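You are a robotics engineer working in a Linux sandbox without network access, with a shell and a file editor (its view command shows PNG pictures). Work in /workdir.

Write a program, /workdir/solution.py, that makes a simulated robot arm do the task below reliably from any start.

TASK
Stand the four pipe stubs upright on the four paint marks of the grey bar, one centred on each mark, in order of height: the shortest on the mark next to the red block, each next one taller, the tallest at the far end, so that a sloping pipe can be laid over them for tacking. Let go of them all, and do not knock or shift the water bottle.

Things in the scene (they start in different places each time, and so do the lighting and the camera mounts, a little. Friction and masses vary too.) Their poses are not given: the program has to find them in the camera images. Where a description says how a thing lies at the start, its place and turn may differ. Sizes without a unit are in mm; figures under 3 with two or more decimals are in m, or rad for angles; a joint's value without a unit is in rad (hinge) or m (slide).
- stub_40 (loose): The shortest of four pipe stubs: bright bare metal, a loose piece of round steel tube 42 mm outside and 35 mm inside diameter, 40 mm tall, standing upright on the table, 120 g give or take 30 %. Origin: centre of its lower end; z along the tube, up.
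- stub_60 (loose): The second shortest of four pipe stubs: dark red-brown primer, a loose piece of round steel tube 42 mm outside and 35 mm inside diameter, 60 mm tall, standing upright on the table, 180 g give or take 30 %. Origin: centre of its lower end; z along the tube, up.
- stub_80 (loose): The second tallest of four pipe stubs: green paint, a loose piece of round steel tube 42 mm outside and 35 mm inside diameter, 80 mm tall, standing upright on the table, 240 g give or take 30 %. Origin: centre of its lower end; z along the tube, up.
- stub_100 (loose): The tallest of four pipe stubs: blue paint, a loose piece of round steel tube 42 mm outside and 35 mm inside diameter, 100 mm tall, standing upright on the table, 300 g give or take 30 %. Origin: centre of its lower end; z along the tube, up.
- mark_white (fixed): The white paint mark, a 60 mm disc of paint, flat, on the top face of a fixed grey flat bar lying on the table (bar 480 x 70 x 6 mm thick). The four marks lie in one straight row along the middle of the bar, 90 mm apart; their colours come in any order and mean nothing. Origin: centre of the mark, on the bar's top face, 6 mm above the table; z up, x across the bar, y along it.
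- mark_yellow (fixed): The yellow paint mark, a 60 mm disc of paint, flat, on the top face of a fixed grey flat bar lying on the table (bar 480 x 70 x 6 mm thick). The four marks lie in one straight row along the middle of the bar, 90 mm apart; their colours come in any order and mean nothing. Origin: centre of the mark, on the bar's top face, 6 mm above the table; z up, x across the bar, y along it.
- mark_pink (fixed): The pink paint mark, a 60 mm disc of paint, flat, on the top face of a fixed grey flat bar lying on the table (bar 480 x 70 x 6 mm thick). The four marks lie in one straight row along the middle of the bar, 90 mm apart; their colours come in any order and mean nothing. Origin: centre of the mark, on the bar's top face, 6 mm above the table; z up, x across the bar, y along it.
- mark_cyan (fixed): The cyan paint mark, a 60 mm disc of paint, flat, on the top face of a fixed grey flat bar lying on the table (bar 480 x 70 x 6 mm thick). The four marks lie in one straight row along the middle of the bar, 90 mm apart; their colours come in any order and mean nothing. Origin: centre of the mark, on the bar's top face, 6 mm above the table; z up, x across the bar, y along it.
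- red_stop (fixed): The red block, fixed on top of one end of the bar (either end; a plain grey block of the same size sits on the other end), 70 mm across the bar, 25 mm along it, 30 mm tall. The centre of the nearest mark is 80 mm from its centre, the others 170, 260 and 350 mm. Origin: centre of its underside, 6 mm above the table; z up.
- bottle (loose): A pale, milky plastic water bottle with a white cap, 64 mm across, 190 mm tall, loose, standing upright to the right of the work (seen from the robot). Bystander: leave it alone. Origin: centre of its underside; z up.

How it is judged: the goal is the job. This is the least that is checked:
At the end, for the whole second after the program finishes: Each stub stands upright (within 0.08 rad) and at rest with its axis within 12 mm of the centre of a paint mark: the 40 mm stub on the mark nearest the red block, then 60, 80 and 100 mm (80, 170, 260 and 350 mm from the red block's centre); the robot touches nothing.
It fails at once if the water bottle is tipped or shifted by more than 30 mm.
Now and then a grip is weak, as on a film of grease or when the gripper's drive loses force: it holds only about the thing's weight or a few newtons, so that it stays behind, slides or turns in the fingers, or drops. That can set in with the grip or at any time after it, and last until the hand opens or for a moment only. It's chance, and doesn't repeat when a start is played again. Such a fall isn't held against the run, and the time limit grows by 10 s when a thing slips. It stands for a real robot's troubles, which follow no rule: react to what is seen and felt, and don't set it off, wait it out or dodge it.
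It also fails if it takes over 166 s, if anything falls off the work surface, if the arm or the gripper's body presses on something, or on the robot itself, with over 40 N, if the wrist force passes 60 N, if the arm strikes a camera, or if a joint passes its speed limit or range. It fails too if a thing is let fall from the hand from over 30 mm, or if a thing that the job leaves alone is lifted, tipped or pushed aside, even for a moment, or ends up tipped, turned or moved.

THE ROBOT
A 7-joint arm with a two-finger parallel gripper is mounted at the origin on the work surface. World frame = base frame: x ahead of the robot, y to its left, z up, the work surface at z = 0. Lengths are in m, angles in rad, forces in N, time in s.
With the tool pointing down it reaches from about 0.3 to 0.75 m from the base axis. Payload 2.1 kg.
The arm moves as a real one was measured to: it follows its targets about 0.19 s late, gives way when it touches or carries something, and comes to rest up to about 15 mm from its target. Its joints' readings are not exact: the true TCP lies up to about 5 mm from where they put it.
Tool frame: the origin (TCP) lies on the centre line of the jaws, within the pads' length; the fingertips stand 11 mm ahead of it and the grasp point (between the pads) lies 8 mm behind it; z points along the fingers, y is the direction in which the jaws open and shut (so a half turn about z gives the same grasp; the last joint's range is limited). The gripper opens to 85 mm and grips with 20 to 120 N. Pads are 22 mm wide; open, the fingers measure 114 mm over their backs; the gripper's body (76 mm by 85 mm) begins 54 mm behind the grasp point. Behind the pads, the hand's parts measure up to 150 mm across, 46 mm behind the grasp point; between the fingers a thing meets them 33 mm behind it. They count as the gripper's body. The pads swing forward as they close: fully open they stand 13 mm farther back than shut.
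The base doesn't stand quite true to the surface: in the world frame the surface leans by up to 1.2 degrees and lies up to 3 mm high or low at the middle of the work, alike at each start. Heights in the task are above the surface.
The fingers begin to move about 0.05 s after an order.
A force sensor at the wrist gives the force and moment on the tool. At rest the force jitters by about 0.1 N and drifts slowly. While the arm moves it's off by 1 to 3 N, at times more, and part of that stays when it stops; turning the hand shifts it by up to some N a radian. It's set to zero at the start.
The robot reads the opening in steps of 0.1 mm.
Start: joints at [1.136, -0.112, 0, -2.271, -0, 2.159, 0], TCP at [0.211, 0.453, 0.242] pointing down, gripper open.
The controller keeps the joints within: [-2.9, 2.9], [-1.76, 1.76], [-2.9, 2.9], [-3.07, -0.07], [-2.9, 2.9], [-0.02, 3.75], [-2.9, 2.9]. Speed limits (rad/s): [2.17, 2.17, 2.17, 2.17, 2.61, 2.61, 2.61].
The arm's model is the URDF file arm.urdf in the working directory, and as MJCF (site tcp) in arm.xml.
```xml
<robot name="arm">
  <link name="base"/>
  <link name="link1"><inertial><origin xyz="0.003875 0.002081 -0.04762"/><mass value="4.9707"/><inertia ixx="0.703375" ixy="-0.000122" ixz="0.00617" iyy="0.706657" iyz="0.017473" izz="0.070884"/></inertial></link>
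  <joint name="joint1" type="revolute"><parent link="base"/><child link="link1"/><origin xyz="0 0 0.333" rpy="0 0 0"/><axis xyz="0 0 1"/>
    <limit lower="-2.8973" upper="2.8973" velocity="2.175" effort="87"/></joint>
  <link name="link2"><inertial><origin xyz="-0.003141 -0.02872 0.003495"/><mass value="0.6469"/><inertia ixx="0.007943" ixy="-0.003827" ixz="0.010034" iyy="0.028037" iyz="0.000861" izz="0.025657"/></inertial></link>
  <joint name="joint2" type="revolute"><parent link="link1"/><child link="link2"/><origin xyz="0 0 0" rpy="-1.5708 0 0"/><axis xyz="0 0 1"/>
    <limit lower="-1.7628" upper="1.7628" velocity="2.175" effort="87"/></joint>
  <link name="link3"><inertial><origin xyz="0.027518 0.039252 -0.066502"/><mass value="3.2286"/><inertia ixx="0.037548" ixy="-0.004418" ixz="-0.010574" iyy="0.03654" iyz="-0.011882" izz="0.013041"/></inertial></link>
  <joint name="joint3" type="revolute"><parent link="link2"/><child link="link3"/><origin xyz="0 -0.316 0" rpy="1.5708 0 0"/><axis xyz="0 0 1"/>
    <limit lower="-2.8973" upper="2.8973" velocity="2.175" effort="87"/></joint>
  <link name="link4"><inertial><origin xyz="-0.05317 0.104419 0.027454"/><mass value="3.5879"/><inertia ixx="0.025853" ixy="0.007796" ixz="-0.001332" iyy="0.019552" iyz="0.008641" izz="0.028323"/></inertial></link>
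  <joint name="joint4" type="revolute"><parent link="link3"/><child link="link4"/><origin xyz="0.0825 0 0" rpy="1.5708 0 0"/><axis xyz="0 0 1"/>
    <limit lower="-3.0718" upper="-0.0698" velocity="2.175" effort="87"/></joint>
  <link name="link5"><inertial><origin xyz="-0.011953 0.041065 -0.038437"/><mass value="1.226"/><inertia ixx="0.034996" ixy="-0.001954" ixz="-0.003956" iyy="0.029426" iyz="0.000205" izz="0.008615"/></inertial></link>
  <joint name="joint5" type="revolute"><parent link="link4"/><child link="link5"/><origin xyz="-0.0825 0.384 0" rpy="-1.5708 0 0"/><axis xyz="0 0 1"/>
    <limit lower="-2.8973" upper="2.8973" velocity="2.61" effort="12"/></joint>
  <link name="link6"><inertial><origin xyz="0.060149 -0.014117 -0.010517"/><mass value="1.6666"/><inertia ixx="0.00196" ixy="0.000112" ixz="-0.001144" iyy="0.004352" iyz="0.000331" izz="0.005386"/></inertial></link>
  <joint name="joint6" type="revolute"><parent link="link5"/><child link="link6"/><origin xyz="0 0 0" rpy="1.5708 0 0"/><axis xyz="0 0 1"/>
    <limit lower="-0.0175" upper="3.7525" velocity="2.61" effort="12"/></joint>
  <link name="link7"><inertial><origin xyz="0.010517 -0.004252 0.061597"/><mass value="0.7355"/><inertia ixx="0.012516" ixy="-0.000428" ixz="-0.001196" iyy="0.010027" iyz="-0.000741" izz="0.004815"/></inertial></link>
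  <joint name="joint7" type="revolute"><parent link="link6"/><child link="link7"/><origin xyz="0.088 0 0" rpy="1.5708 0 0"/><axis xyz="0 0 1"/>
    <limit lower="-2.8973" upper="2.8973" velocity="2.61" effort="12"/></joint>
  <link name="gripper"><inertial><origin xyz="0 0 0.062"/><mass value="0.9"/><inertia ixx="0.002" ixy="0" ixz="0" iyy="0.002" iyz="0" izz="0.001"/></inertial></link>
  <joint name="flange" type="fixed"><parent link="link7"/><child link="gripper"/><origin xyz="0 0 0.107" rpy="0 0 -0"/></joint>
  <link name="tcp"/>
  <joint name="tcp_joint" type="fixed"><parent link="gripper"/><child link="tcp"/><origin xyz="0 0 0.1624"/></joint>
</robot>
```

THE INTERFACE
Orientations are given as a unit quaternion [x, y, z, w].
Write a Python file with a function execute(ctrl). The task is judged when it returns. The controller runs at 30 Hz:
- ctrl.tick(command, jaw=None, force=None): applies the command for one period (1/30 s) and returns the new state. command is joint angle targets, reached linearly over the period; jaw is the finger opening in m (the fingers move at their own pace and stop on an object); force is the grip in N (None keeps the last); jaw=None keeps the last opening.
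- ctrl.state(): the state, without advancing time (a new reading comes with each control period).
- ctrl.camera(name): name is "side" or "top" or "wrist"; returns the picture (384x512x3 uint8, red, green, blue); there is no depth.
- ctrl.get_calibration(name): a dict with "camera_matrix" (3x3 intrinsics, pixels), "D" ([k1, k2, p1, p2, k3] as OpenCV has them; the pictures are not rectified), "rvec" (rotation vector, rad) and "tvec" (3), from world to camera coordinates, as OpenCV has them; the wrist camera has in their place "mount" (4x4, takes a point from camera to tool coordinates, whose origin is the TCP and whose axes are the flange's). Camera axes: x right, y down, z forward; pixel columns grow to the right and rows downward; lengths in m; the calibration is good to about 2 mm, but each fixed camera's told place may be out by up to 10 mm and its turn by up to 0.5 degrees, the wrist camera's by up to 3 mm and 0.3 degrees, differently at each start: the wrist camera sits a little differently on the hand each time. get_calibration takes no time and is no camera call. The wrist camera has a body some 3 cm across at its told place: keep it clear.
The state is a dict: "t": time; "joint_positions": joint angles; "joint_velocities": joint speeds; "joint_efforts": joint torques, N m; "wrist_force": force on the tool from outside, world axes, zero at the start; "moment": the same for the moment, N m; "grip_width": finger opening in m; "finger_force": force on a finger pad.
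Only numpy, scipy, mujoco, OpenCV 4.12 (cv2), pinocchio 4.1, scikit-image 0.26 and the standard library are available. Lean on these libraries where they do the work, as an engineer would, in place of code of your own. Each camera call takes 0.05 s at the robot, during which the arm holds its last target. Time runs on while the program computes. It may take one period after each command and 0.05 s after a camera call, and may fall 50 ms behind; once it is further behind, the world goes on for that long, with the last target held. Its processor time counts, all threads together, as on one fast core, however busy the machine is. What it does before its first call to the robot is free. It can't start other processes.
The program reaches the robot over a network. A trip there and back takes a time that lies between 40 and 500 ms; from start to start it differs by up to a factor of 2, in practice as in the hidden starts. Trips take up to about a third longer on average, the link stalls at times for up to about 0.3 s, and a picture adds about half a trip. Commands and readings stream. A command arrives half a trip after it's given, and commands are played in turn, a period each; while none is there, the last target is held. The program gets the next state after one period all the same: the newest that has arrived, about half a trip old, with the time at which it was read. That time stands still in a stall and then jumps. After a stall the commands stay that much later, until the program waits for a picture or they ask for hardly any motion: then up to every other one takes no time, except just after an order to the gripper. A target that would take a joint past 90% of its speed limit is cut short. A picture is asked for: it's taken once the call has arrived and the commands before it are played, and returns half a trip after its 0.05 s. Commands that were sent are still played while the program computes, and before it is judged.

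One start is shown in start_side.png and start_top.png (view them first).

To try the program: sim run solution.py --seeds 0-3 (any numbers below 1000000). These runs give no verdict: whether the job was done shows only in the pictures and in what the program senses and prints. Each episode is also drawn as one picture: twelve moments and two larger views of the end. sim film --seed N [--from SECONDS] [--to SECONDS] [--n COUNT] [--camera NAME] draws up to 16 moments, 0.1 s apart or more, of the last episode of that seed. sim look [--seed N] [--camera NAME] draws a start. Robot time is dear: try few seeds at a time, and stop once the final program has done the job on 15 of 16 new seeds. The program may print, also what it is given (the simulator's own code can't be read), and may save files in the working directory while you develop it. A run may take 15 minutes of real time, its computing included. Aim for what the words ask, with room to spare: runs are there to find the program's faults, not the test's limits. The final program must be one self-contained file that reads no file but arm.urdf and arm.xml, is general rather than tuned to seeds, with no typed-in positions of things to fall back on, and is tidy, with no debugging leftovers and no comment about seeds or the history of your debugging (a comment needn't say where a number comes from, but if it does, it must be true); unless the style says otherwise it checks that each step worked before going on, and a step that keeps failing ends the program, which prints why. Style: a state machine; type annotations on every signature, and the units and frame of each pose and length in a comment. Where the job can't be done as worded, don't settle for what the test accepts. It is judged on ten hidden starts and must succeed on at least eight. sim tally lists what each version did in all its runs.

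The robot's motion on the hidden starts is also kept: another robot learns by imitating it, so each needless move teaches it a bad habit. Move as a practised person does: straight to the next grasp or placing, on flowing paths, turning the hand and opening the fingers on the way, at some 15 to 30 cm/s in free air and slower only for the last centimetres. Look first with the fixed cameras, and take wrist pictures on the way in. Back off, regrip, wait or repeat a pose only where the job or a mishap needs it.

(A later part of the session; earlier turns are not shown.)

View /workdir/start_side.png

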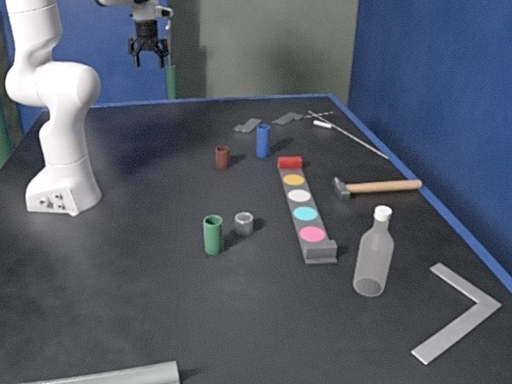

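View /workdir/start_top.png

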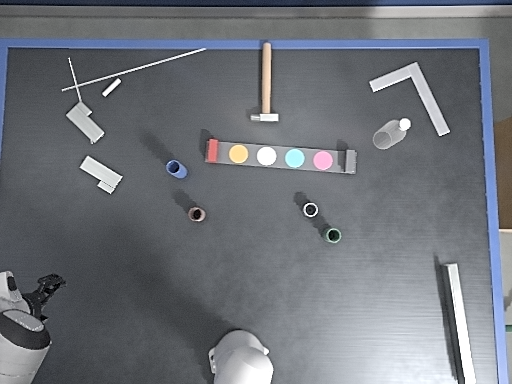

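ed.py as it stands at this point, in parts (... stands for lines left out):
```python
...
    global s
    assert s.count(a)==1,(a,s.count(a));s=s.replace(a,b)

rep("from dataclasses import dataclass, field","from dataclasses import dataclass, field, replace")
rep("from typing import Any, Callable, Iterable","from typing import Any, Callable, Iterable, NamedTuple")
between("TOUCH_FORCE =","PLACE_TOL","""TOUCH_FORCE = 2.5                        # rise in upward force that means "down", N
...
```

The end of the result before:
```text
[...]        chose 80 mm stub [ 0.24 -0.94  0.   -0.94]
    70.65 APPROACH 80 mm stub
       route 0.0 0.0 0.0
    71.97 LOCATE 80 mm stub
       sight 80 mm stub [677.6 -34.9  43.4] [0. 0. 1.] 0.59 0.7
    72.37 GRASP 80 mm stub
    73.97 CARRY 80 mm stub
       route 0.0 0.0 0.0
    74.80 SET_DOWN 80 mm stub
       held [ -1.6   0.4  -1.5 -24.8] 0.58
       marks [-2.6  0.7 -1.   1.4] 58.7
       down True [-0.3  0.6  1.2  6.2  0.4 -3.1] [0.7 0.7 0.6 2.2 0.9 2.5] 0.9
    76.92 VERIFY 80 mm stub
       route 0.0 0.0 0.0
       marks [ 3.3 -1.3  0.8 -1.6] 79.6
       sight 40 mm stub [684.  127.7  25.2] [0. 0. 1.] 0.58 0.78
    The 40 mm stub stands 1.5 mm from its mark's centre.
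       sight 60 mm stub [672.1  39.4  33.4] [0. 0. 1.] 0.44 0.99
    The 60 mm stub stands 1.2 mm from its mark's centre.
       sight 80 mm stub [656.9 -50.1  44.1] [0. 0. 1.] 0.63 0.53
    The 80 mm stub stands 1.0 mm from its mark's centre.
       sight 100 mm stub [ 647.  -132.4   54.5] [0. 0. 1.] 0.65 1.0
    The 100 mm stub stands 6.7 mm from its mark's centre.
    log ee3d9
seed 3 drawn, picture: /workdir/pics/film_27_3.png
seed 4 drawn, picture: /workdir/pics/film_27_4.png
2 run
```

View /workdir/pics/film_27_3.png

```bash
cd /workdir; python3 trace.py 9d335 69 70.4 1; sim film --seed 3 --from 68.5 --to 70.5 --n 6 --camera side; sim film --seed 4 --from 60 --to 70.5 --n 12 --camera side; python3 - <<'E'
import pickle,cv2,numpy as np
ims=[]
for h,ts in (('9d335',(21.3,24.6,31.9,41.2,49.3,56.4,66,68.9)),('ee3d9',(35.7,40.3,47.4,51,55,60.4,67.2,70.6))):
    L=pickle.load(open(f'data/r_{h}.pkl','rb'))
    for t in ts: ims.append(min(L['pics'],key=lambda p:abs(p[2]['t']-t))[1])
cv2.imwrite('z.png',np.vstack([np.hstack(ims[i:i+4]) for i in range(0,len(ims),4)])[...,::-1])
E
```

View /workdir/z.png

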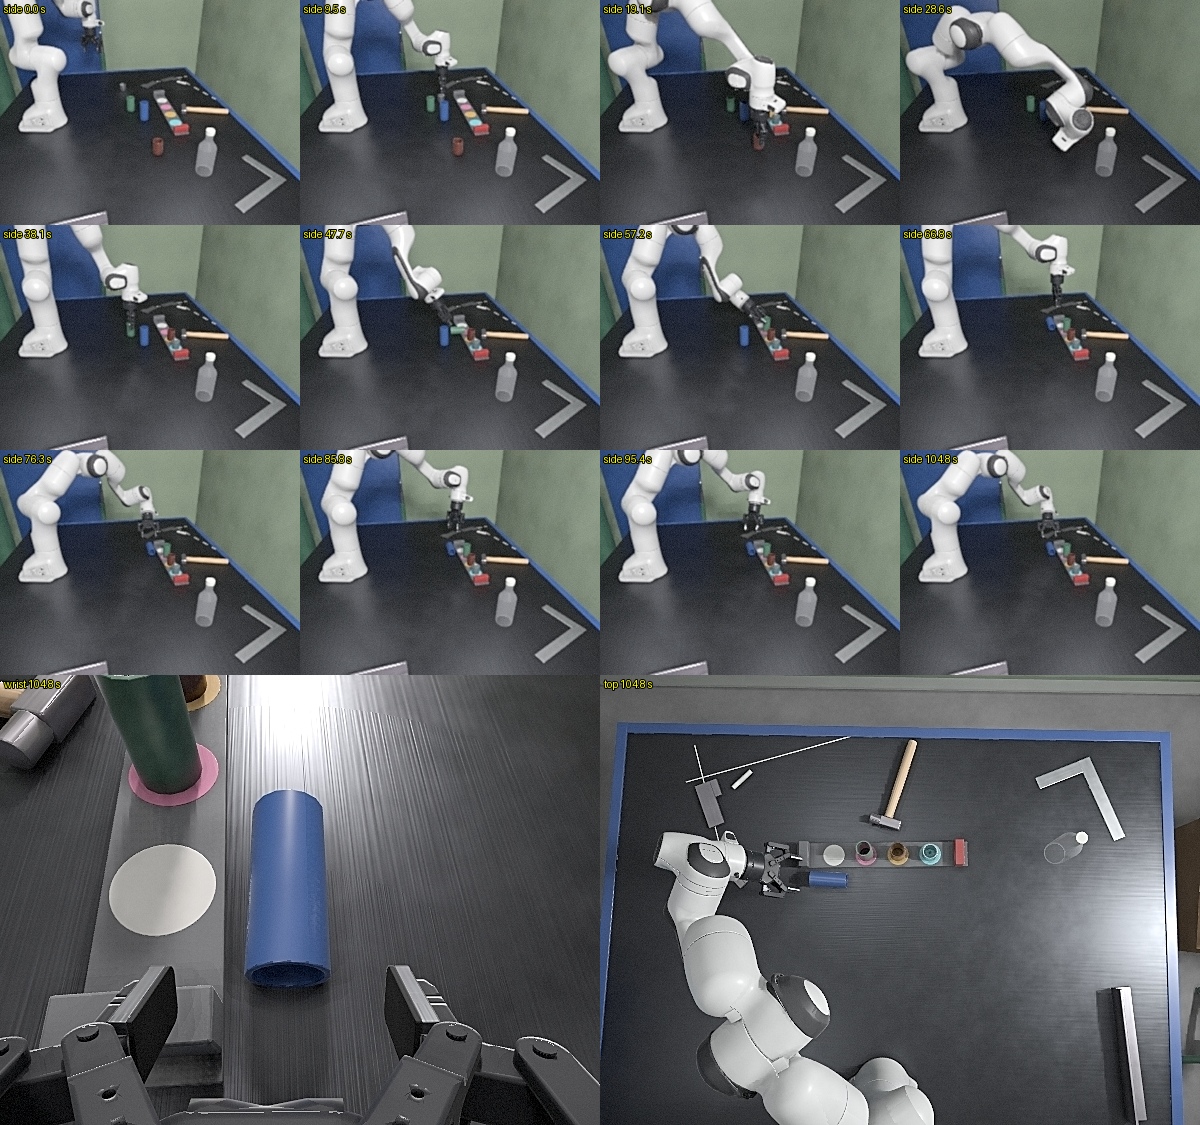

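```text
69.03 ref [558.2 234.5  65.3] meas [558.9 234.3  65.3] F [ 0.1 -0.6 -0.1] M [132.4  -5.1   1.2] w 75.0 f 0.0 
69.07 ref [558.2 234.5  65.2] meas [558.9 234.3  65.3] F [ 0.4 -0.1 -0.2] M [132.2  -5.1   2.3] w 75.0 f 0.0 
69.12 ref [558.2 234.4  65.1] meas [558.9 234.3  65.3] F [ 0.  -0.5  0. ] M [132.4  -4.8   1. ] w 75.0 f 0.0 
69.14 ref [558.2 234.1  64.7] meas [558.9 234.4  65.2] F [ 0.2 -0.4 -0.1] M [132.8  -4.7  -0.1] w 75.0 f 0.0 
69.17 ref [558.2 233.5  63.9] meas [558.9 234.4  65.3] F [ 0.1 -0.6 -0.2] M [132.   -4.7   1.8] w 75.0 f 0.0 
69.21 ref [558.1 232.6  62.7] meas [558.9 234.4  65.2] F [-0.  -0.4 -0. ] M [132.1  -4.5   0.8] w 75.0 f 0.0 
69.25 ref [558.1 231.4  60.9] meas [558.9 234.4  65.2] F [ 0.1 -0.3 -0.4] M [131.5  -4.8   0.9] w 75.0 f 0.0 
69.28 ref [558.  229.8  58.7] meas [558.9 234.4  65.2] F [ 0.1 -0.2 -0.2] M [132.3  -4.2   1.2] w 75.0 f 0.0 
69.31 ref [558.  227.9  56.2] meas [558.9 234.4  65.3] F [-0.  -0.3 -0.6] M [132.5  -3.1  -0.5] w 75.0 f 0.0 
69.35 ref [557.9 225.8  53.4] meas [559.1 234.2  65.3] F [ 0.1 -0.3 -0.3] M [133.   -3.4   0. ] w 75.0 f 0.0 
69.38 ref [557.8 223.6  50.6] meas [559.5 234.   65.3] F [ 0.1 -0.1  0.2] M [131.7  -3.8   1.9] w 75.0 f 0.0 
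69.41 ref [557.8 221.3  47.7] meas [559.8 233.7  65.2] F [0.3 0.2 0.6] M [130.3  -4.5   2.4] w 75.0 f 0.0 
69.45 ref [557.7 218.9  45. ] meas [560.1 233.1  64.6] F [0.1 0.7 0.6] M [130.3  -5.4   2.2] w 75.0 f 0.0 
69.48 ref [557.7 216.4  42.3] meas [560.2 232.2  63.5] F [0.1 0.8 0.6] M [130.   -5.3   1.4] w 75.0 f 0.0 
69.52 ref [557.7 213.9  39.6] meas [560.2 231.1  62. ] F [-0.   0.8  0.5] M [130.5  -5.2   1.7] w 75.0 f 0.0 
69.55 ref [557.6 211.3  37. ] meas [560.1 229.7  60. ] F [-0.5  0.4 -0.1] M [132.1  -4.1   1.3] w 75.0 f 0.0 
69.58 ref [557.6 208.7  34.4] meas [560.  228.   57.6] F [-0.9  0.5 -0. ] M [130.7  -4.2   1.4] w 75.0 f 0.0 
69.62 ref [557.6 206.1  31.8] meas [559.8 226.   55. ] F [-0.7  0.2  1. ] M [134.2  -3.4   1.9] w 75.0 f 0.0 
69.65 ref [557.6 203.6  29.3] meas [559.6 224.   52.2] F [-0.5 -0.4  0.3] M [134.8  -3.3   0.7] w 75.0 f 0.0 
69.68 ref [557.5 201.2  26.8] meas [559.4 221.9  49.5] F [-0.7 -0.  -0.5] M [133.3  -3.9   1.3] w 75.0 f 0.0 
69.69 ref [557.5 198.9  24.6] meas [559.3 221.4  48.8] F [-0.4 -0.2 -0.5] M [134.5  -4.3  -0. ] w 75.0 f 0.0 
69.74 ref [557.5 197.1  22.8] meas [559.  218.1  44.8] F [-0.4  0.7  0.3] M [133.9  -3.6   1.2] w 75.0 f 0.0 
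69.78 ref [557.5 195.6  21.3] meas [559.3 217.   43.4] F [-5.8  6.3 10.9] M [ 53.1  71.3 -86.8] w 75.0 f 5.7 
69.82 ref [557.5 195.   20.7] meas [559.  217.3  43.7] F [-1.6  2.6  5.5] M [ 78.1   5.1 -14.5] w 75.0 f 2.3 
69.83 ref [557.5 195.   20.7] meas [558.9 217.2  43.5] F [-2.   4.3  9.7] M [ 33.9 -15.1  -6.6] w 75.0 f 5.0 
69.89 ref [557.5 195.   20.7] meas [559.1 217.   43.2] F [-4.1  6.7 12.4] M [ 38.2  37.3 -53.2] w 75.0 f 6.2 {'jaw': 0.075, 'force': 60.0}
69.91 ref [557.5 195.   21.6] meas [559.  217.   43.2] F [-4.   7.4 12.9] M [ 25.4  27.4 -46.4] w 75.0 f 6.7 
69.95 ref [557.5 195.   24.3] meas [559.1 216.9  43. ] F [-4.9  8.6 15.2] M [ 19.9  38.3 -58.1] w 75.0 f 7.6 
69.98 ref [557.5 195.   28. ] meas [559.1 216.8  42.9] F [-5.1  8.8 15. ] M [ 22.6  40.6 -59. ] w 75.0 f 7.7 
70.03 ref [557.5 195.   31.7] meas [559.  216.8  42.8] F [-5.   8.8 14.9] M [ 24.1  40.6 -57.4] w 75.0 f 7.7 
70.03 ref [557.5 195.   35.3] meas [559.  216.8  42.8] F [-5.2  8.9 15.1] M [ 26.   41.5 -58.2] w 75.0 f 7.7 
70.08 ref [557.5 195.   39. ] meas [559.  216.7  42.7] F [-5.   8.6 14.7] M [ 28.6  40.9 -58.3] w 75.0 f 7.6 
70.12 ref [557.5 195.   42. ] meas [559.  216.8  42.7] F [-4.2  7.5 13.1] M [ 40.5  33.9 -49.5] w 75.0 f 6.7 
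70.13 ref [557.5 195.   43.3] meas [559.  216.8  42.8] F [-3.9  6.8 12.1] M [ 44.3  29.4 -42.4] w 75.0 f 6.2 
70.17 ref [557.5 195.   43.5] meas [559.  216.8  42.9] F [-3.6  7.1 10.6] M [ 63.1  27.4 -38.7] w 75.0 f 5.7 
70.22 ref [557.5 195.   43.5] meas [559.1 216.4  43.3] F [0.4 5.1 2.3] M [158.7 -17.8  18.5] w 75.0 f 1.3 
70.25 ref [557.5 195.   43.5] meas [558.9 214.5  43.7] F [0.9 1.8 0.6] M [145.8  -2.3   0.8] w 75.0 f 0.0 
70.27 ref [557.5 195.   43.5] meas [558.7 212.9  43.9] F [1.  0.9 0.3] M [138.4  -1.1   1.6] w 75.0 f 0.0 
70.33 ref [557.5 195.   43.5] meas [557.9 205.9  44.3] F [0.5 0.1 0.1] M [131.   -0.6   0. ] w 75.0 f 0.0 {'jaw': 0.075, 'force': 60.0}
70.35 ref [557.5 195.   43.5] meas [557.7 202.8  44.3] F [ 0.4 -0.8 -0.5] M [129.4  -0.9  -1.1] w 75.0 f 0.0 
70.38 ref [557.5 195.   43.7] meas [557.5 199.2  44.3] F [ 0.2 -1.2 -0.3] M [122.3  -1.3   0.5] w 75.0 f 0.0 
picture: /workdir/pics/part_0_3.png
picture: /workdir/pics/part_1_4.png
```

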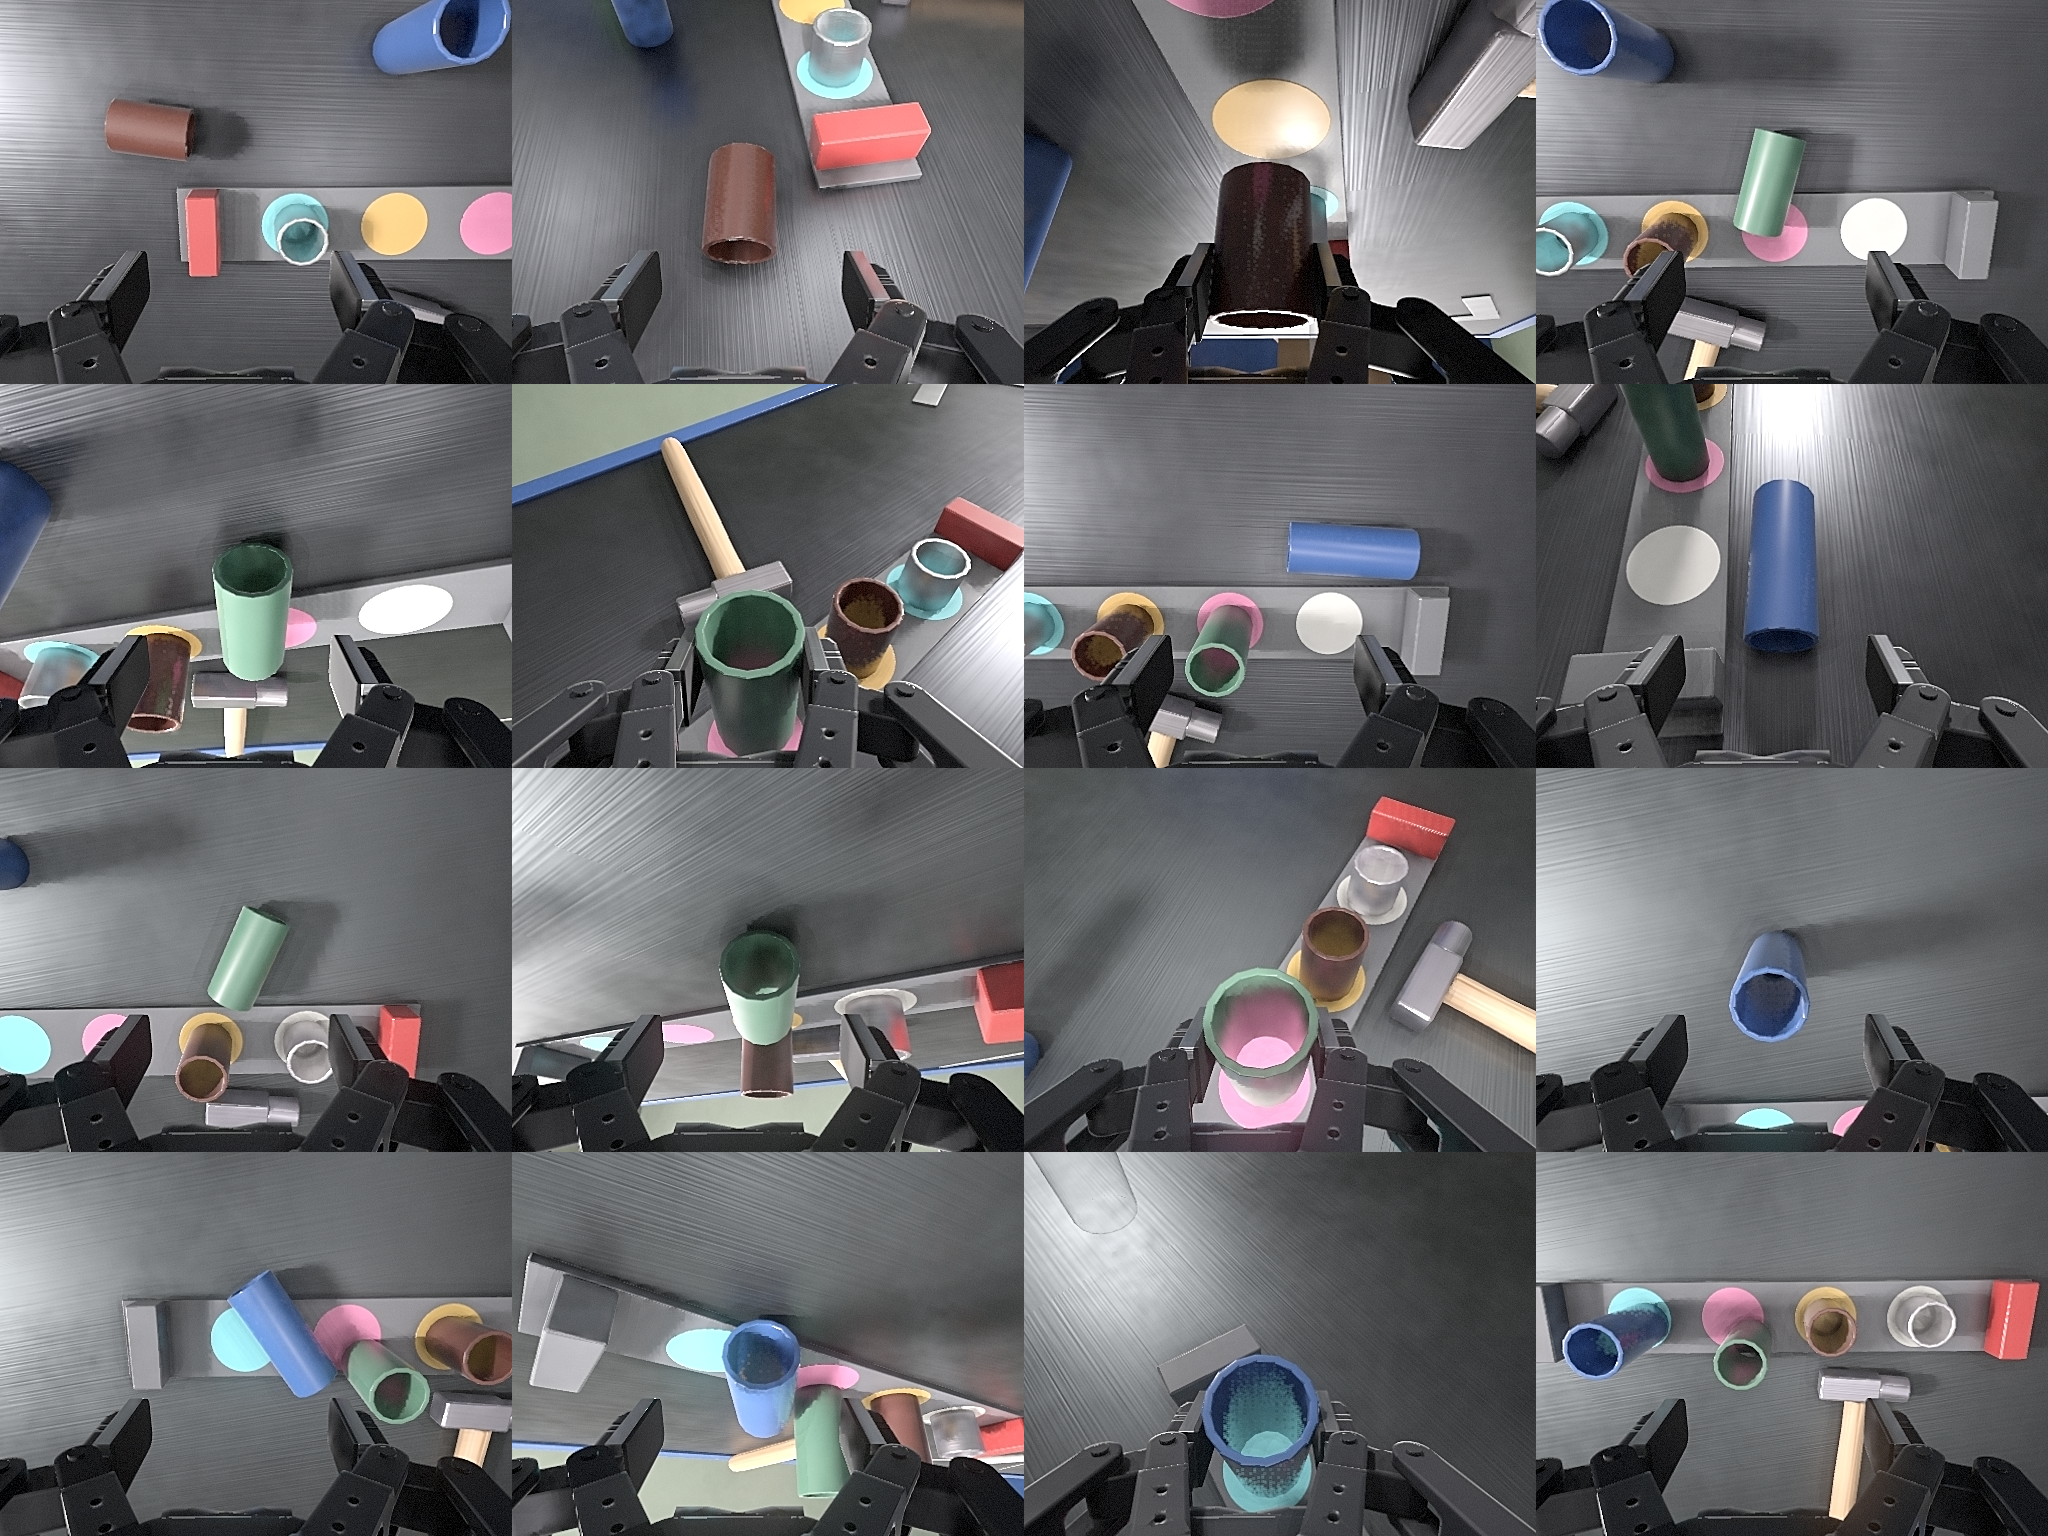

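```bash
cd /workdir; cat > ed5.py <<'E'
exec(open('ed.py').read().split('rep("from data')[0])
rep('''@dataclass
class Stub:''','''class Grasp(NamedTuple):
    """How the hand takes a stub."""
    yaw: float                   # of the hand if the stub stands, else of the end to be uppermost
    lean: float = 0.0            # of the hand, over that end; if negative, with the camera below
    inset: float = 0.0           # of the pads from that end, m


@dataclass
class Stub:''')
between("    def grasp_pose","    def cylinders(self) -> Array:\n        \"\"\"Upright cylinders (x, y, radius, top z) that cover the stub",'''    def grasp_pose(self, grasp: Grasp) -> Array:
        """The hand's pose round the stub; if it lies, the pads sit a little above its axis."""
        if self.standing:
            return hand_pose(self.top - UP * self.grasp_depth, grasp.yaw)
        yaw = np.arctan2(self.axis[1], self.axis[0]) + (np.pi if grasp.lean < 0 else 0)
        return backed(hand_pose(self.top - grasp.inset * self.axis + 0.006 * UP, yaw, grasp.lean), -PAD_CENTRE)

''')
rep("HOVER = ","PAD_CENTRE = 0.008                       # behind the TCP, m\nHOVER = ")
rep("PLACE_TOLERANCE = 0.009 ","PLACE_TOLERANCE = 0.008 ")
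rep('''    grasp_yaw: float
    grasp_lean: float            # not zero only for a stub on its side
''','''    grasp: Grasp
''')
rep("Move(0.0, 0.0, 0.0, 0.0)","Move(0.0, Grasp(0.0), 0.0)")
rep("        self.hold = Hold(np.zeros(3), 0.0)\n","        self.failed_grasps: list[Array] = []  # poses that the hand could not reach or grip in\n        self.hold = Hold(np.zeros(3), 0.0)\n")
between("    def crowding","    def route",'''    def crowding(self, poses: list[Array], cylinders: Array) -> Array:
        """The cost of too little room round the hand at each pose, as m of path."""
        spine = np.array([backed(pose, distance)[:3, 3] for pose in poses for distance in (0, 0.12)])
        room = gaps(np.array(poses), self.hand, within(cylinders, spine, 0.11, 0.35)).min(axis=1, initial=1.0)
        cost = 1500 * np.maximum(0.022 - room, 0) ** 2 + BLOCKED * (room < 0)
        for failed in self.failed_grasps:
            cost += 2.0 * (np.abs(np.array(poses) - failed).max(axis=(1, 2)) < 0.2)
        return cost

    def plan_move(self, index: int, placed: frozenset[int]) -> Move:
        """The cheapest way to move a stub, supposing that those in `placed` are on their marks."""
        stub, marks = self.stubs[index], self.bar.marks
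        rest = [replace(other, centre=marks[i] + UP * other.length / 2, axis=UP) if i in placed else other
                for i, other in enumerate(self.stubs) if i != index]
        loose = np.vstack([other.cylinders() for other in rest])
        in_way = within(loose, np.linspace(stub.centre, marks[index], 20), R_OUTER + 0.02)
        on_mark = within(loose, marks[index][None], R_OUTER + 0.004)
        plan = self.plan_upright if stub.standing else self.plan_righting
        move = plan(stub, marks[index] + UP * stub.length, self.obstacles(rest))
        return move._replace(cost=move.cost + 1.5 * in_way[:, 3].sum() + 3 * BLOCKED * len(on_mark))

    def plan_upright(self, stub: Stub, target: Array, cylinders: Array) -> Move:
        """Grasp and place a standing stub with the hand as square to the bar as room allows."""
        turns = np.radians(np.arange(-90, 91, 15))
        yaws = self.square_yaw + turns
        grasps = [stub.grasp_pose(Grasp(yaw)) for yaw in yaws]
        hold = Hold.of(stub, grasps[0])
        grasping = self.crowding(grasps, cylinders) + 0.05 * np.abs(turns)
        placing = self.crowding([hold.upright_pose(target, yaw) for yaw in yaws], cylinders) + 0.2 * np.abs(turns)
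        return Move(grasping.min() + placing.min(), Grasp(yaws[grasping.argmin()]), yaws[placing.argmin()])

    def plan_righting(self, stub: Stub, target: Array, cylinders: Array) -> Move:
        """Grasp a lying stub with the hand leaning over one end, and set it down leaning the other way."""
        styles = [(np.pi / 4, 0.015), (np.pi / 6, 0.015), (np.pi / 6, stub.length / 2)]
        yaws = self.square_yaw + np.radians(np.arange(-180, 180, 20))
        options = []
        for end, side, (lean, inset) in itertools.product((1, -1), (1, -1), styles):
            turned = replace(stub, axis=end * stub.axis)
            grasp = Grasp(float(np.arctan2(turned.axis[1], turned.axis[0])), side * lean, inset)
            pose = turned.grasp_pose(grasp)
            places = [Hold.of(turned, pose).upright_pose(target, yaw) for yaw in yaws]
            if apply(places[0], self.hand)[:, 2].min() < target[2] - stub.length:
                continue
            # Preferred: the same end up as before, the camera above the hand, and an even lean.
            costs = (self.crowding([pose, backed(pose, 0.025)], cylinders).max() + self.crowding(places, cylinders)
                     + 1.0 * (end < 0) + 0.2 * (side < 0) + np.pi / 4 - lean)
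            for cost, yaw, place in zip(costs, yaws, places):
                turning = np.linalg.norm(twist(pose, self.arm.pose)[3:]) + np.linalg.norm(twist(place, pose)[3:])
                options.append((Move(cost + 0.1 * turning, grasp, yaw), pose, place))
        best = Move(np.inf, Grasp(0.0), 0.0)
        for move, pose, place in sorted(options, key=lambda option: option[0].cost)[:80]:
            if move.cost + 0.4 > best.cost:
                break
            above = moved(pose, UP * 0.07)
            cost = move.cost + 0.1 * self.arm.effort([above, pose, above, moved(place, UP * 0.07), place])
            if cost < best.cost:
                best = move._replace(cost=cost)
        return best

''')
rep("MAX_TRIES = ","BLOCKED = 5.0                            # planning cost of a pose that touches something, as m of path\nMAX_TRIES = ")
between("    def reaches","    @property\n    def measured",'''    def effort(self, poses: list[Array]) -> float:
        """Joint travel (rad) to go straight through these poses in turn; infinite if out of reach."""
        legs = [stepped(start, np.outer(np.linspace(0.1, 1, 10), twist(end, start)))
                for start, end in zip([self.pose, *poses], poses)]
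        joints = self.solve(np.concatenate(legs), 0.2)
        if joints is None:
            return np.inf
        strides = np.abs(np.diff(joints, axis=0, prepend=self.joints[None])).max(axis=1)
        return float(strides.sum()) if strides.max() < 0.6 else np.inf

''')
rep("                untwist = -0.05 * joints * [0, 0, 1, 0, 0.3, 0, 0] * (iteration == 0)\n",
"""                # The spare freedom eases the upper arm's twist, in step with the hand's own motion.
                untwist = -min(4 * np.linalg.norm(error[:3]), 0.3) * joints * [0, 0, 1, 0, 0.3, 0, 0]
""")
rep("(0.135, -0.240))]","(0.135, -0.240), (0.135, -0.330))]")
between("def within","# -------------------------------------------------------------------------------------- job",'''def within(cylinders: Array, points: Array, reach: float, tall_reach: float = 0.0) -> Array:
    """The cylinders within `reach` of some point, seen from above; `tall_reach` for any over 0.15 m."""
    distance = np.linalg.norm(cylinders[:, None, :2] - points[:, :2], axis=2).min(axis=1) - cylinders[:, 2]
    return cylinders[(distance < reach) | ((distance < tall_reach) & (cylinders[:, 3] > 0.15))]


''')
rep("goal[:3, 3], 8), 0.25)","goal[:3, 3], 8), 0.25, 0.5)")
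between("    def choose","    def approach",'''    def choose(self) -> State:
        """Pick the next stub: a toppled one if it can be had, else the first of the best order."""
        waiting = [i for i, stub in enumerate(self.stubs) if not stub.placed]
        if not waiting:
            return State.VERIFY
        standing = [i for i in waiting if self.stubs[i].standing]
        plan = functools.cache(self.plan_move)

        def cost(order: tuple[int, ...]) -> float:
            """Shortest first leaves most room, so each pair out of that order costs a little."""
            total = 0.1 * sum(a > b for a, b in itertools.combinations(order, 2))
            position = self.arm.pose[:3, 3]
            for count, index in enumerate(order):
                total += plan(index, frozenset(order[:count])).cost
                total += np.linalg.norm((self.stubs[index].centre - position)[:2])
                position = self.bar.marks[index]
            return total

        choices = [i for i in waiting if i not in standing] + list(min(itertools.permutations(standing), key=cost)[:1])
        self.index = min(choices, key=lambda index: max(plan(index, frozenset()).cost, BLOCKED))
        self.move = plan(self.index, frozenset())
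        if self.move.cost > 3 * BLOCKED:
            raise Failure(f"the {self.stub.name} is out of the hand's reach, or its mark is taken")
        if not self.stub.standing and self.stub.axis @ heading(self.move.grasp.yaw) < 0:
            self.stub.axis = -self.stub.axis
        print("   chose", self.stub.name, np.round([self.move.cost, *self.move.grasp, self.move.place_yaw], 2))  # DEV
        return State.APPROACH

''')
rep("import itertools","import functools\nimport itertools")
rep('''        stub, move = self.stub, self.move
        self.travel(backed(stub.grasp_pose(move.grasp_yaw, move.grasp_lean), stub.grasp_depth + HOVER))''','''        self.travel(backed(self.stub.grasp_pose(self.move.grasp), self.stub.grasp_depth + HOVER))''')
s=s.replace("self.move.grasp_yaw, self.move.grasp_lean","self.move.grasp").replace("self.move.grasp_yaw +","self.move.grasp.yaw +")
rep("below.grasp_pose(yaw, 0.0)","below.grasp_pose(grasp)")
rep("yaw = float(np.arctan2(arm.pose[1, 0], arm.pose[0, 0]))","grasp = Grasp(float(np.arctan2(arm.pose[1, 0], arm.pose[0, 0])))")
rep("_replace(grasp_yaw=yaw)","_replace(grasp=grasp)")
rep('''{stub.name}.")
            self.open_jaws()''','''{stub.name}.")
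            self.failed_grasps.append(goal)
            self.open_jaws()''')
between("    def set_down","    def release",'''    def set_down(self) -> State:
        """See where the mark is and how the stub sits in the jaws; lower the stub until it bears."""
        arm, stub = self.arm, self.stub
        view = arm.look("wrist")
        hanging = arm.reading["wrist_force"][2]
        for _ in range(3):
            if self.empty():
                return self.lost()
            self.hold = fit_held(view, arm.measured, stub.length, self.hold) or self.hold
            self.bar = fit_marks(view, self.bar, self.index) or self.bar
            if self.lower(self.placing_pose(), hanging):
                stub.centre, stub.axis = self.bar.marks[self.index] + UP * stub.length / 2, UP
                return State.RELEASE
            view = arm.look("wrist")
        raise Failure(f"the {stub.name} does not come to bear on its mark")

    def lower(self, goal: Array, hanging: float) -> bool:
        """Go down to a pose and slowly past it; return whether the stub came to bear about there.

        `hanging` is the upward wrist force (N) with the stub in the air.
        """
        arm = self.arm

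        def there() -> bool:
            return bool(arm.measured[2, 3] < goal[2, 3] + 0.012)

        def bearing(force: float = TOUCH_FORCE) -> bool:
            return bool(arm.reading["wrist_force"][2] - hanging > (force if there() else KNOCK_FORCE / 2))

        def stop() -> bool:
            return self.empty() or bearing()

        above = moved(goal, UP * np.clip(arm.pose[2, 3] - goal[2, 3], 0.005, 0.014))
        path = glide([arm.pose, above, moved(goal, UP * 0.005), moved(goal, -UP * OVERTRAVEL)],
                     [NEAR_SPEED, NEAR_SPEED, TOUCH_SPEED], 0.4)
        # A weak grip cannot press the stub down, but the bar still takes its weight.
        down = (not arm.follow(path, stop, learn=False) or arm.wait(0.8, stop)
                or bearing(self.stub.weight / 2) or self.weak())
        print("   down", down, (twist(goal, arm.measured) * 1e3).round(1), (arm.reading["wrist_force"][2] - hanging).round(1))  # DEV
        return down and there() and not self.empty()

''')
rep('''        for self.index, mark in enumerate(self.bar.marks):
            there = replace(self.stub, centre=mark + UP * self.stub.length / 2)
            seen = believable(view, fit_standing(view, there, box_round(mark, 0.05), 2), 0.40)
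            if seen is None:
                print(f"The {self.stub.name} does not stand on its mark.")
                self.stub.placed = False
                return State.SEARCH
            self.stubs[self.index] = seen
            seen.placed = self.off_mark(self.index) < PLACE_TOLERANCE
            print(f"The {seen.name} stands {1e3 * self.off_mark(self.index):.1f} mm from its mark's centre.")
''','''        for index, (stub, mark) in enumerate(zip(self.stubs, self.bar.marks)):
            stub.centre = mark + UP * stub.length / 2
            if not self.check(view, index):
                print(f"The {stub.name} does not stand on its mark.")
                stub.placed, self.index = False, index
                return State.SEARCH
            print(f"The {stub.name} stands {1e3 * self.off_mark(index):.1f} mm from its mark's centre.")
''')
rep('''    # States
''','''    def check(self, view: View, index: int) -> bool:
        """Whether a stub still stands about where it should; notes where, and if it is off its mark."""
        stub = self.stubs[index]
        seen = believable(view, fit_standing(view, stub, box_round(stub.centre, 0.06), 2), 0.38)
        if seen is not None:
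            stub.centre = seen.centre
            stub.placed = stub.placed and self.off_mark(index) < PLACE_TOLERANCE
        return seen is not None

    # States
''')
rep('''        seen = self.find_again(self.arm.look("wrist"), box_round''','''        view = self.arm.look("wrist")
        self.bar = fit_marks(view, self.bar, self.index, 40) or self.bar
        for index, other in enumerate(self.stubs):
            if other is not stub and other.standing and view.shows(other.top):
                self.check(view, index)       # the falling stub may have knocked it
        seen = self.find_again(view, box_round''')
rep("def fit_marks(view: View, bar: Bar, index: int) -> Bar | None:\n    \"\"\"The bar fitted to whatever shows of its marks in a wrist picture taken over mark `index`.\"\"\"",
"def fit_marks(view: View, bar: Bar, index: int, least: float) -> Bar | None:\n    \"\"\"The bar fitted, about mark `index`, to its marks' edges, if `least` of 144 points show.\"\"\"")
rep("quality < 14","quality < least")
rep("fit_marks(view, self.bar, self.index) or","fit_marks(view, self.bar, self.index, 25) or")
rep("fit_marks(view, self.bar, 1) or","fit_marks(view, self.bar, 1, 40) or")
rep("# approaches to one stub, and searches for it","# grasps of one stub, and searches for it")
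open('solution.py','w').write(s)
E
python3 ed5.py
cat >> drop.txt <<'E'
    def find_again(s,view,box,before,least):
        r=super().find_again(view,box,before,least)
        if before is None and s.index in BLIND and s.stub.searches==1: return None
        return r
    def carry(s):
        if s.index==0 and TILT and 0 not in s.done:
            s.done.add(0);a=s.arm;p=a.pose[:3,3]
            a.follow(glide([a.pose,moved(a.pose,UP*.05),hand_pose(p+UP*.05,-.8,-1.0)],[.1,.1]));s.empty();a.jaw(.06);a.wait(.6);a.jaw(0.);a.wait(.8)
            s.stub.centre=s.stub.centre+[.001,0,0];s.rise=.02;return State.SEARCH
        return super().carry()
E
(cat solution.py; echo "DROP=(3,);FRAC=.35;BLIND=(0,);TILT=1"; cat drop.txt wrap.txt) > dev.py; sim run dev.py --seeds 3 > o.txt; (cat solution.py; echo "DROP=(0,1,2,3);FRAC=.5;BLIND=(0,2);TILT=0"; cat drop.txt wrap.txt) > dev.py; sim run dev.py --seeds 6 >> o.txt; grep -v -e caps -e RELEASE -e CHOOSE -e 'grip 0' -e 'grasp err' -e route -e LOCATE -e GRASP o.txt
```

```text
seed 3: ran (66.38 s, 2.39 s of it while the program computed)
  peaks (forces smoothed over 0.04 s; joint_speed as a share of its limit): {'wrist_N': 7.96, 'joint_speed': 0.58}
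  printed:
    0.00 SURVEY 40 mm stub
       chose 40 mm stub [0.12 0.03 0.   0.   0.03]
    0.60 APPROACH 40 mm stub
       sight 40 mm stub [399.7 377.3  17.8] [0. 0. 1.] 0.66 0.8
    4.28 CARRY 40 mm stub
    8.78 SEARCH 40 mm stub
       marks [12.6  7.3 -4.  -9. ] 21.0
       sight 40 mm stub [389.8 398.   18.6] [-0.68  0.73 -0.04] 0.61 0.8
       sight 40 mm stub [380.3 388.8  22.8] [-0.71  0.71 -0.05] 0.46 0.82
       sight 40 mm stub [378.  388.3  21.7] [-0.64  0.77 -0.02] 0.44 0.85
       sight 40 mm stub [410.1 416.4  21.2] [0.76 0.64 0.07] 0.32 1.0
    11.58 RESURVEY 40 mm stub
       sight 40 mm stub [387.  401.3  21.2] [0.77 0.63 0.07] 0.69 0.58
       sight 40 mm stub [387.  401.1  21.4] [0.77 0.64 0.07] 0.69 0.58
       sight 40 mm stub [386.1 403.9  20.1] [0.88 0.47 0.06] 0.62 0.58
       sight 40 mm stub [383.7 399.7  21.4] [1.   0.09 0.03] 0.61 0.58
    14.28 SEARCH 40 mm stub
       marks [16.8 -3.6 -2.  -1.6] 18.7
       sight 40 mm stub [390.  399.2  18.4] [-0.68  0.74 -0.01] 0.55 0.8
       sight 40 mm stub [392.1 400.9  18.9] [-0.71  0.7  -0.  ] 0.48 0.8
       sight 40 mm stub [380.8 391.4  21.4] [-0.64  0.77  0.01] 0.47 0.81
       sight 40 mm stub [388.7 398.5  20.4] [0. 0. 1.] 0.37 0.83
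       chose 40 mm stub [ 0.61 -0.83  0.79  0.02 -1.01]
    16.84 APPROACH 40 mm stub
       sight 40 mm stub [385.8 394.3  15.2] [ 0.68 -0.74  0.01] 0.53 0.8
    20.82 CARRY 40 mm stub
    23.77 SET_DOWN 40 mm stub
       held [-1.3  0.3  0.8 -7.8] 0.71
       marks [-1.5 -4.4  4.6 23.5] 44.7
       down True [-1.1  0.1  2.7  9.8  5.3 -5.2] 2.2
       chose 60 mm stub [0.09 0.06 0.   0.   0.06]
    25.64 APPROACH 60 mm stub
       sight 60 mm stub [ 492.9 -330.6   29.5] [0. 0. 1.] 0.64 1.0
    31.77 CARRY 60 mm stub
    34.07 SET_DOWN 60 mm stub
       held [  0.2   0.5  -1.7 -13.1] 0.64
       marks [ 5.8 -7.1 -0.8 -8.9] 79.6
       down True [ 0.6 -0.1  2.7 -1.8 -0.4  2.1] 4.6
       chose 80 mm stub [0.02 0.05 0.   0.   0.05]
    35.91 APPROACH 80 mm stub
       sight 80 mm stub [420.3  70.8  39.8] [0. 0. 1.] 0.6 0.87
    39.71 CARRY 80 mm stub
    41.29 SET_DOWN 80 mm stub
       held [  0.7   0.4   1.  -25.8] 0.61
       marks [ 1.2  0.1  0.2 -0.2] 77.5
       down True [ 0.3 -0.4  2.  -2.6 -1.7  0. ] 1.2
       chose 100 mm stub [0.15 0.05 0.   0.   0.05]
    43.04 APPROACH 100 mm stub
       sight 100 mm stub [482.  -44.1  49.3] [0. 0. 1.] 0.59 0.99
    46.56 CARRY 100 mm stub
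    48.12 REGRIP 100 mm stub
    The 100 mm stub slipped out of the hand.
    48.12 SEARCH 100 mm stub
       marks [ 2.   0.1  2.4 -0.1] 89.2
       sight 60 mm stub [635.9 -32.7  36.6] [0. 0. 1.] 0.68 0.99
       sight 80 mm stub [630.9  59.1  46.1] [0. 0. 1.] 0.64 0.74
       sight 100 mm stub [545.1 143.   21.1] [0.03 1.   0.04] 0.57 0.99
       sight 100 mm stub [544.7 141.9  24.2] [ 0.04  1.   -0.02] 0.56 0.99
       sight 100 mm stub [662.6  51.1  50.7] [0. 0. 1.] 0.38 -0.0
       sight 100 mm stub [539.6 142.5  23.3] [ 0.16  0.99 -0.03] 0.37 0.99
       chose 100 mm stub [ 1.3   1.54  0.52  0.05 -0.65]
    49.43 APPROACH 100 mm stub
       sight 100 mm stub [546.9 148.9  21.5] [ 0.03  1.   -0.  ] 0.57 0.99
    53.73 CARRY 100 mm stub
    57.80 SET_DOWN 100 mm stub
       held [ 0.8  0.4 -0.5  1.2] 0.49
       marks [-11.1  11.5  -3.4   4.7] 52.1
       down True [-0.4  0.1  1.   2.3  3.6 -0.3] 3.2
    59.76 VERIFY 100 mm stub
       marks [  5.8 -10.3   1.5  -8.6] 81.6
       sight 40 mm stub [ 639.5 -119.4   29.8] [0. 0. 1.] 0.69 0.84
    The 40 mm stub stands 3.3 mm from its mark's centre.
       sight 60 mm stub [635.4 -33.7  35.4] [0. 0. 1.] 0.57 0.99
    The 60 mm stub stands 1.2 mm from its mark's centre.
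       sight 80 mm stub [630.3  57.9  45.2] [0. 0. 1.] 0.55 0.68
    The 80 mm stub stands 0.8 mm from its mark's centre.
       sight 100 mm stub [625.7 149.6  57.9] [0. 0. 1.] 0.6 0.99
    The 100 mm stub stands 2.7 mm from its mark's centre.
    log 9d335
seed 3 drawn, picture: /workdir/pics/film_28_3.png
1 run
seed 6: ran (79.63 s, 4.77 s of it while the program computed)
  peaks (forces smoothed over 0.04 s; joint_speed as a share of its limit): {'wrist_N': 13.06, 'joint_speed': 0.63}
  printed:
    0.00 SURVEY 40 mm stub
       chose 60 mm stub [ 0.09  0.48  0.    0.   -0.04]
    0.49 APPROACH 60 mm stub
       sight 60 mm stub [530.4 369.8  29.7] [0. 0. 1.] 0.6 0.99
    4.62 CARRY 60 mm stub
    7.00 REGRIP 60 mm stub
    The 60 mm stub slipped out of the hand.
    7.00 SEARCH 60 mm stub
       marks [  0.2 -13.4   7.    4.4] 75.0
       sight 40 mm stub [500.9 185.5  18.3] [0. 0. 1.] 0.78 0.8
       sight 60 mm stub [515.    0.2  21.2] [ 0.09  1.   -0.02] 0.61 0.99
       sight 60 mm stub [580.2  11.4  19.2] [-0.99  0.15 -0.05] 0.57 0.89
       sight 60 mm stub [576.  -88.   22.5] [1.   0.02 0.01] 0.57 0.79
       sight 60 mm stub [ 575.4 -118.7   20.9] [ 1.   -0.03  0.01] 0.55 0.07
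       chose 60 mm stub [ 0.63 -1.66  0.79  0.02 -1.78]
    8.40 APPROACH 60 mm stub
       sight 60 mm stub [507.5  -2.5  18.3] [-0.1  -0.99  0.03] 0.58 0.99
    12.98 CARRY 60 mm stub
    15.22 SET_DOWN 60 mm stub
       held [-1.  -0.1  2.9 13.9] 0.72
       marks [-3.   5.5 -0.9  4.4] 49.3
       down True [ 0.7 -1.   2.9 -8.9  4.4 -0.1] 1.4
       chose 40 mm stub [ 0.29 -0.03  0.    0.   -0.82]
    16.99 APPROACH 40 mm stub
       sight 40 mm stub [501.8 190.1  20.3] [0. 0. 1.] 0.68 0.76
    21.57 CARRY 40 mm stub
    23.86 REGRIP 40 mm stub
    The 40 mm stub slipped out of the hand.
    23.86 SEARCH 40 mm stub
       marks [ 1.1 -6.   0.  -0. ] 104.5
       sight 60 mm stub [ 580.9 -175.8   37. ] [0. 0. 1.] 0.64 0.77
       sight 40 mm stub [ 457.4 -167.5   22.6] [-0.8   0.6  -0.04] 0.67 0.77
       sight 40 mm stub [ 558.  -257.6   21.2] [ 1.   -0.02  0.05] 0.56 0.58
       sight 40 mm stub [567.7  30.4  20.6] [ 1.   -0.08  0.04] 0.54 0.85
       sight 40 mm stub [566.4  -7.8  20.9] [ 0.99 -0.1   0.03] 0.52 0.0
    25.58 RESURVEY 40 mm stub
       sight 40 mm stub [ 458.3 -155.9   20.8] [-0.81  0.59 -0.03] 0.75 0.5
       sight 40 mm stub [ 450.7 -164.2   20.6] [-0.71  0.7  -0.04] 0.72 0.49
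       sight 40 mm stub [758.1 156.   19.5] [0. 0. 1.] 0.47 0.88
       sight 40 mm stub [725.3 114.5  20. ] [0. 0. 1.] 0.46 0.87
    29.68 SEARCH 40 mm stub
       marks [-1.3  1.9 -1.7  1.4] 86.1
       sight 80 mm stub [ 418.8 -193.3   37.7] [0. 0. 1.] 0.74 0.94
       sight 100 mm stub [ 404.1 -279.    53.4] [0. 0. 1.] 0.53 0.98
       sight 40 mm stub [ 456.9 -166.4   18.4] [-0.81  0.59  0.  ] 0.66 0.77
       sight 40 mm stub [ 557.9 -249.    22.3] [0.75 0.66 0.01] 0.51 0.75
       sight 40 mm stub [ 555.8 -207.4   21.8] [0.23 0.97 0.05] 0.42 0.83
       sight 40 mm stub [ 526.9 -310.    20.9] [ 0.79  0.62 -0.03] 0.37 0.97
       chose 80 mm stub [ 0.43  0.75  0.    0.   -0.03]
    33.83 APPROACH 80 mm stub
       sight 80 mm stub [ 417.1 -189.8   39.7] [0. 0. 1.] 0.61 0.98
    37.42 CARRY 80 mm stub
    38.90 REGRIP 80 mm stub
    The 80 mm stub slipped out of the hand.
    38.90 SEARCH 80 mm stub
       marks [ 1.2 -1.4  1.5 -1.7] 104.5
       sight 60 mm stub [ 580.8 -176.2   36.5] [0. 0. 1.] 0.64 0.77
       sight 80 mm stub [ 488.7 -124.1   22.3] [-0.97  0.24  0.01] 0.71 1.0
       sight 80 mm stub [ 488.7 -124.1   22.3] [-0.97  0.24  0.01] 0.71 1.0
       sight 80 mm stub [ 463.  -110.7   19.8] [0.84 0.53 0.05] 0.34 1.0
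       sight 80 mm stub [ 545.6 -124.3   39.8] [0. 0. 1.] 0.33 0.13
    40.10 RESURVEY 80 mm stub
       sight 80 mm stub [ 491.5 -112.2   20.8] [-0.97  0.26 -0.03] 0.75 1.0
       sight 80 mm stub [ 490.8 -124.4   20.6] [-0.99  0.15 -0.03] 0.7 1.0
       sight 80 mm stub [ 492.2 -108.4   22.5] [-0.98  0.22 -0.03] 0.69 1.0
       sight 80 mm stub [ 493.9 -104.4   21.5] [-0.99  0.15 -0.03] 0.61 1.0
    43.85 SEARCH 80 mm stub
       marks [-0.3  1.2 -0.2  1. ] 98.7
       sight 80 mm stub [ 488.8 -122.7   23.3] [-0.97  0.25 -0.04] 0.79 1.0
       sight 80 mm stub [ 489.1 -120.2   22.7] [-0.98  0.19 -0.03] 0.54 1.0
       sight 80 mm stub [ 489.4 -116.6   24.4] [1.   0.07 0.01] 0.46 1.0
       sight 80 mm stub [ 494.5 -126.3   24.7] [-0.99  0.17 -0.04] 0.45 1.0
       chose 100 mm stub [ 0.38 -0.03  0.    0.   -0.03]
    47.48 APPROACH 100 mm stub
       sight 100 mm stub [ 402.2 -279.3   47.5] [0. 0. 1.] 0.57 0.99
    51.09 CARRY 100 mm stub
    53.03 REGRIP 100 mm stub
    The 100 mm stub slipped out of the hand.
    53.03 SEARCH 100 mm stub
       marks [ 0.9  0.4  1.2 -0.3] 103.5
       sight 60 mm stub [ 581.6 -175.1   37.7] [0. 0. 1.] 0.68 0.65
       sight 100 mm stub [454.  -35.9  22. ] [-0.05  1.   -0.01] 0.77 0.99
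       sight 100 mm stub [454.  -35.9  21.8] [-0.05  1.   -0.01] 0.77 0.99
       sight 100 mm stub [454.1 -36.1  22.4] [-0.05  1.   -0.02] 0.76 0.99
       sight 100 mm stub [ 550.6 -145.6   50.5] [0. 0. 1.] 0.42 0.65
       chose 100 mm stub [0.67 1.62 0.79 0.02 1.71]
    54.27 APPROACH 100 mm stub
       sight 100 mm stub [456.7 -26.   20.1] [-0.06  1.    0.01] 0.63 0.99
    59.08 CARRY 100 mm stub
    61.85 SET_DOWN 100 mm stub
       held [-0.3 -1.1 -0.4 -5.6] 0.62
       marks [ 3.5 11.  -1.9 -1.6] 19.2
       down True [ 1.2 -0.9  1.6  7.3  2.3 -1.9] 1.6
       chose 80 mm stub [ 7.47 -0.25  0.79  0.02  1.01]
    63.47 APPROACH 80 mm stub
       sight 80 mm stub [ 486.9 -125.1   18.2] [ 0.96 -0.29  0.  ] 0.67 0.99
    The fingers did not get round the 80 mm stub.
    68.15 SEARCH 80 mm stub
       marks [-1.4 -0.2 -0.5  0.4] 83.9
       sight 80 mm stub [ 488.5 -123.6   23.4] [-0.96  0.28 -0.03] 0.78 1.0
       sight 80 mm stub [ 495.3 -128.    20.6] [-0.98  0.2  -0.03] 0.45 1.0
       sight 80 mm stub [ 489.7 -116.1   25.6] [ 1.   -0.02  0.05] 0.44 1.0
       sight 80 mm stub [ 469.1 -123.9   21.6] [0.25 0.97 0.02] 0.35 1.0
       chose 80 mm stub [ 7.64 -0.29  0.52  0.02  1.01]
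    70.06 APPROACH 80 mm stub
       sight 80 mm stub [ 488.2 -124.8   19.2] [ 0.96 -0.28  0.02] 0.69 1.0
    73.32 CARRY 80 mm stub
    76.49 SET_DOWN 80 mm stub
       held [-0.8 -0.6  0.4 -0.3] 0.79
       marks [-11.8  -9.1  -7.5  -0.7] 28.7
       down True [-0.1 -0.9 -1.  -4.8  2.4  1.9] 3.1
    Stopped the 40 mm stub is out of the hand's reach, or its mark is taken
    log 801ee
seed 6 drawn, picture: /workdir/pics/film_29_6.png
1 run
```

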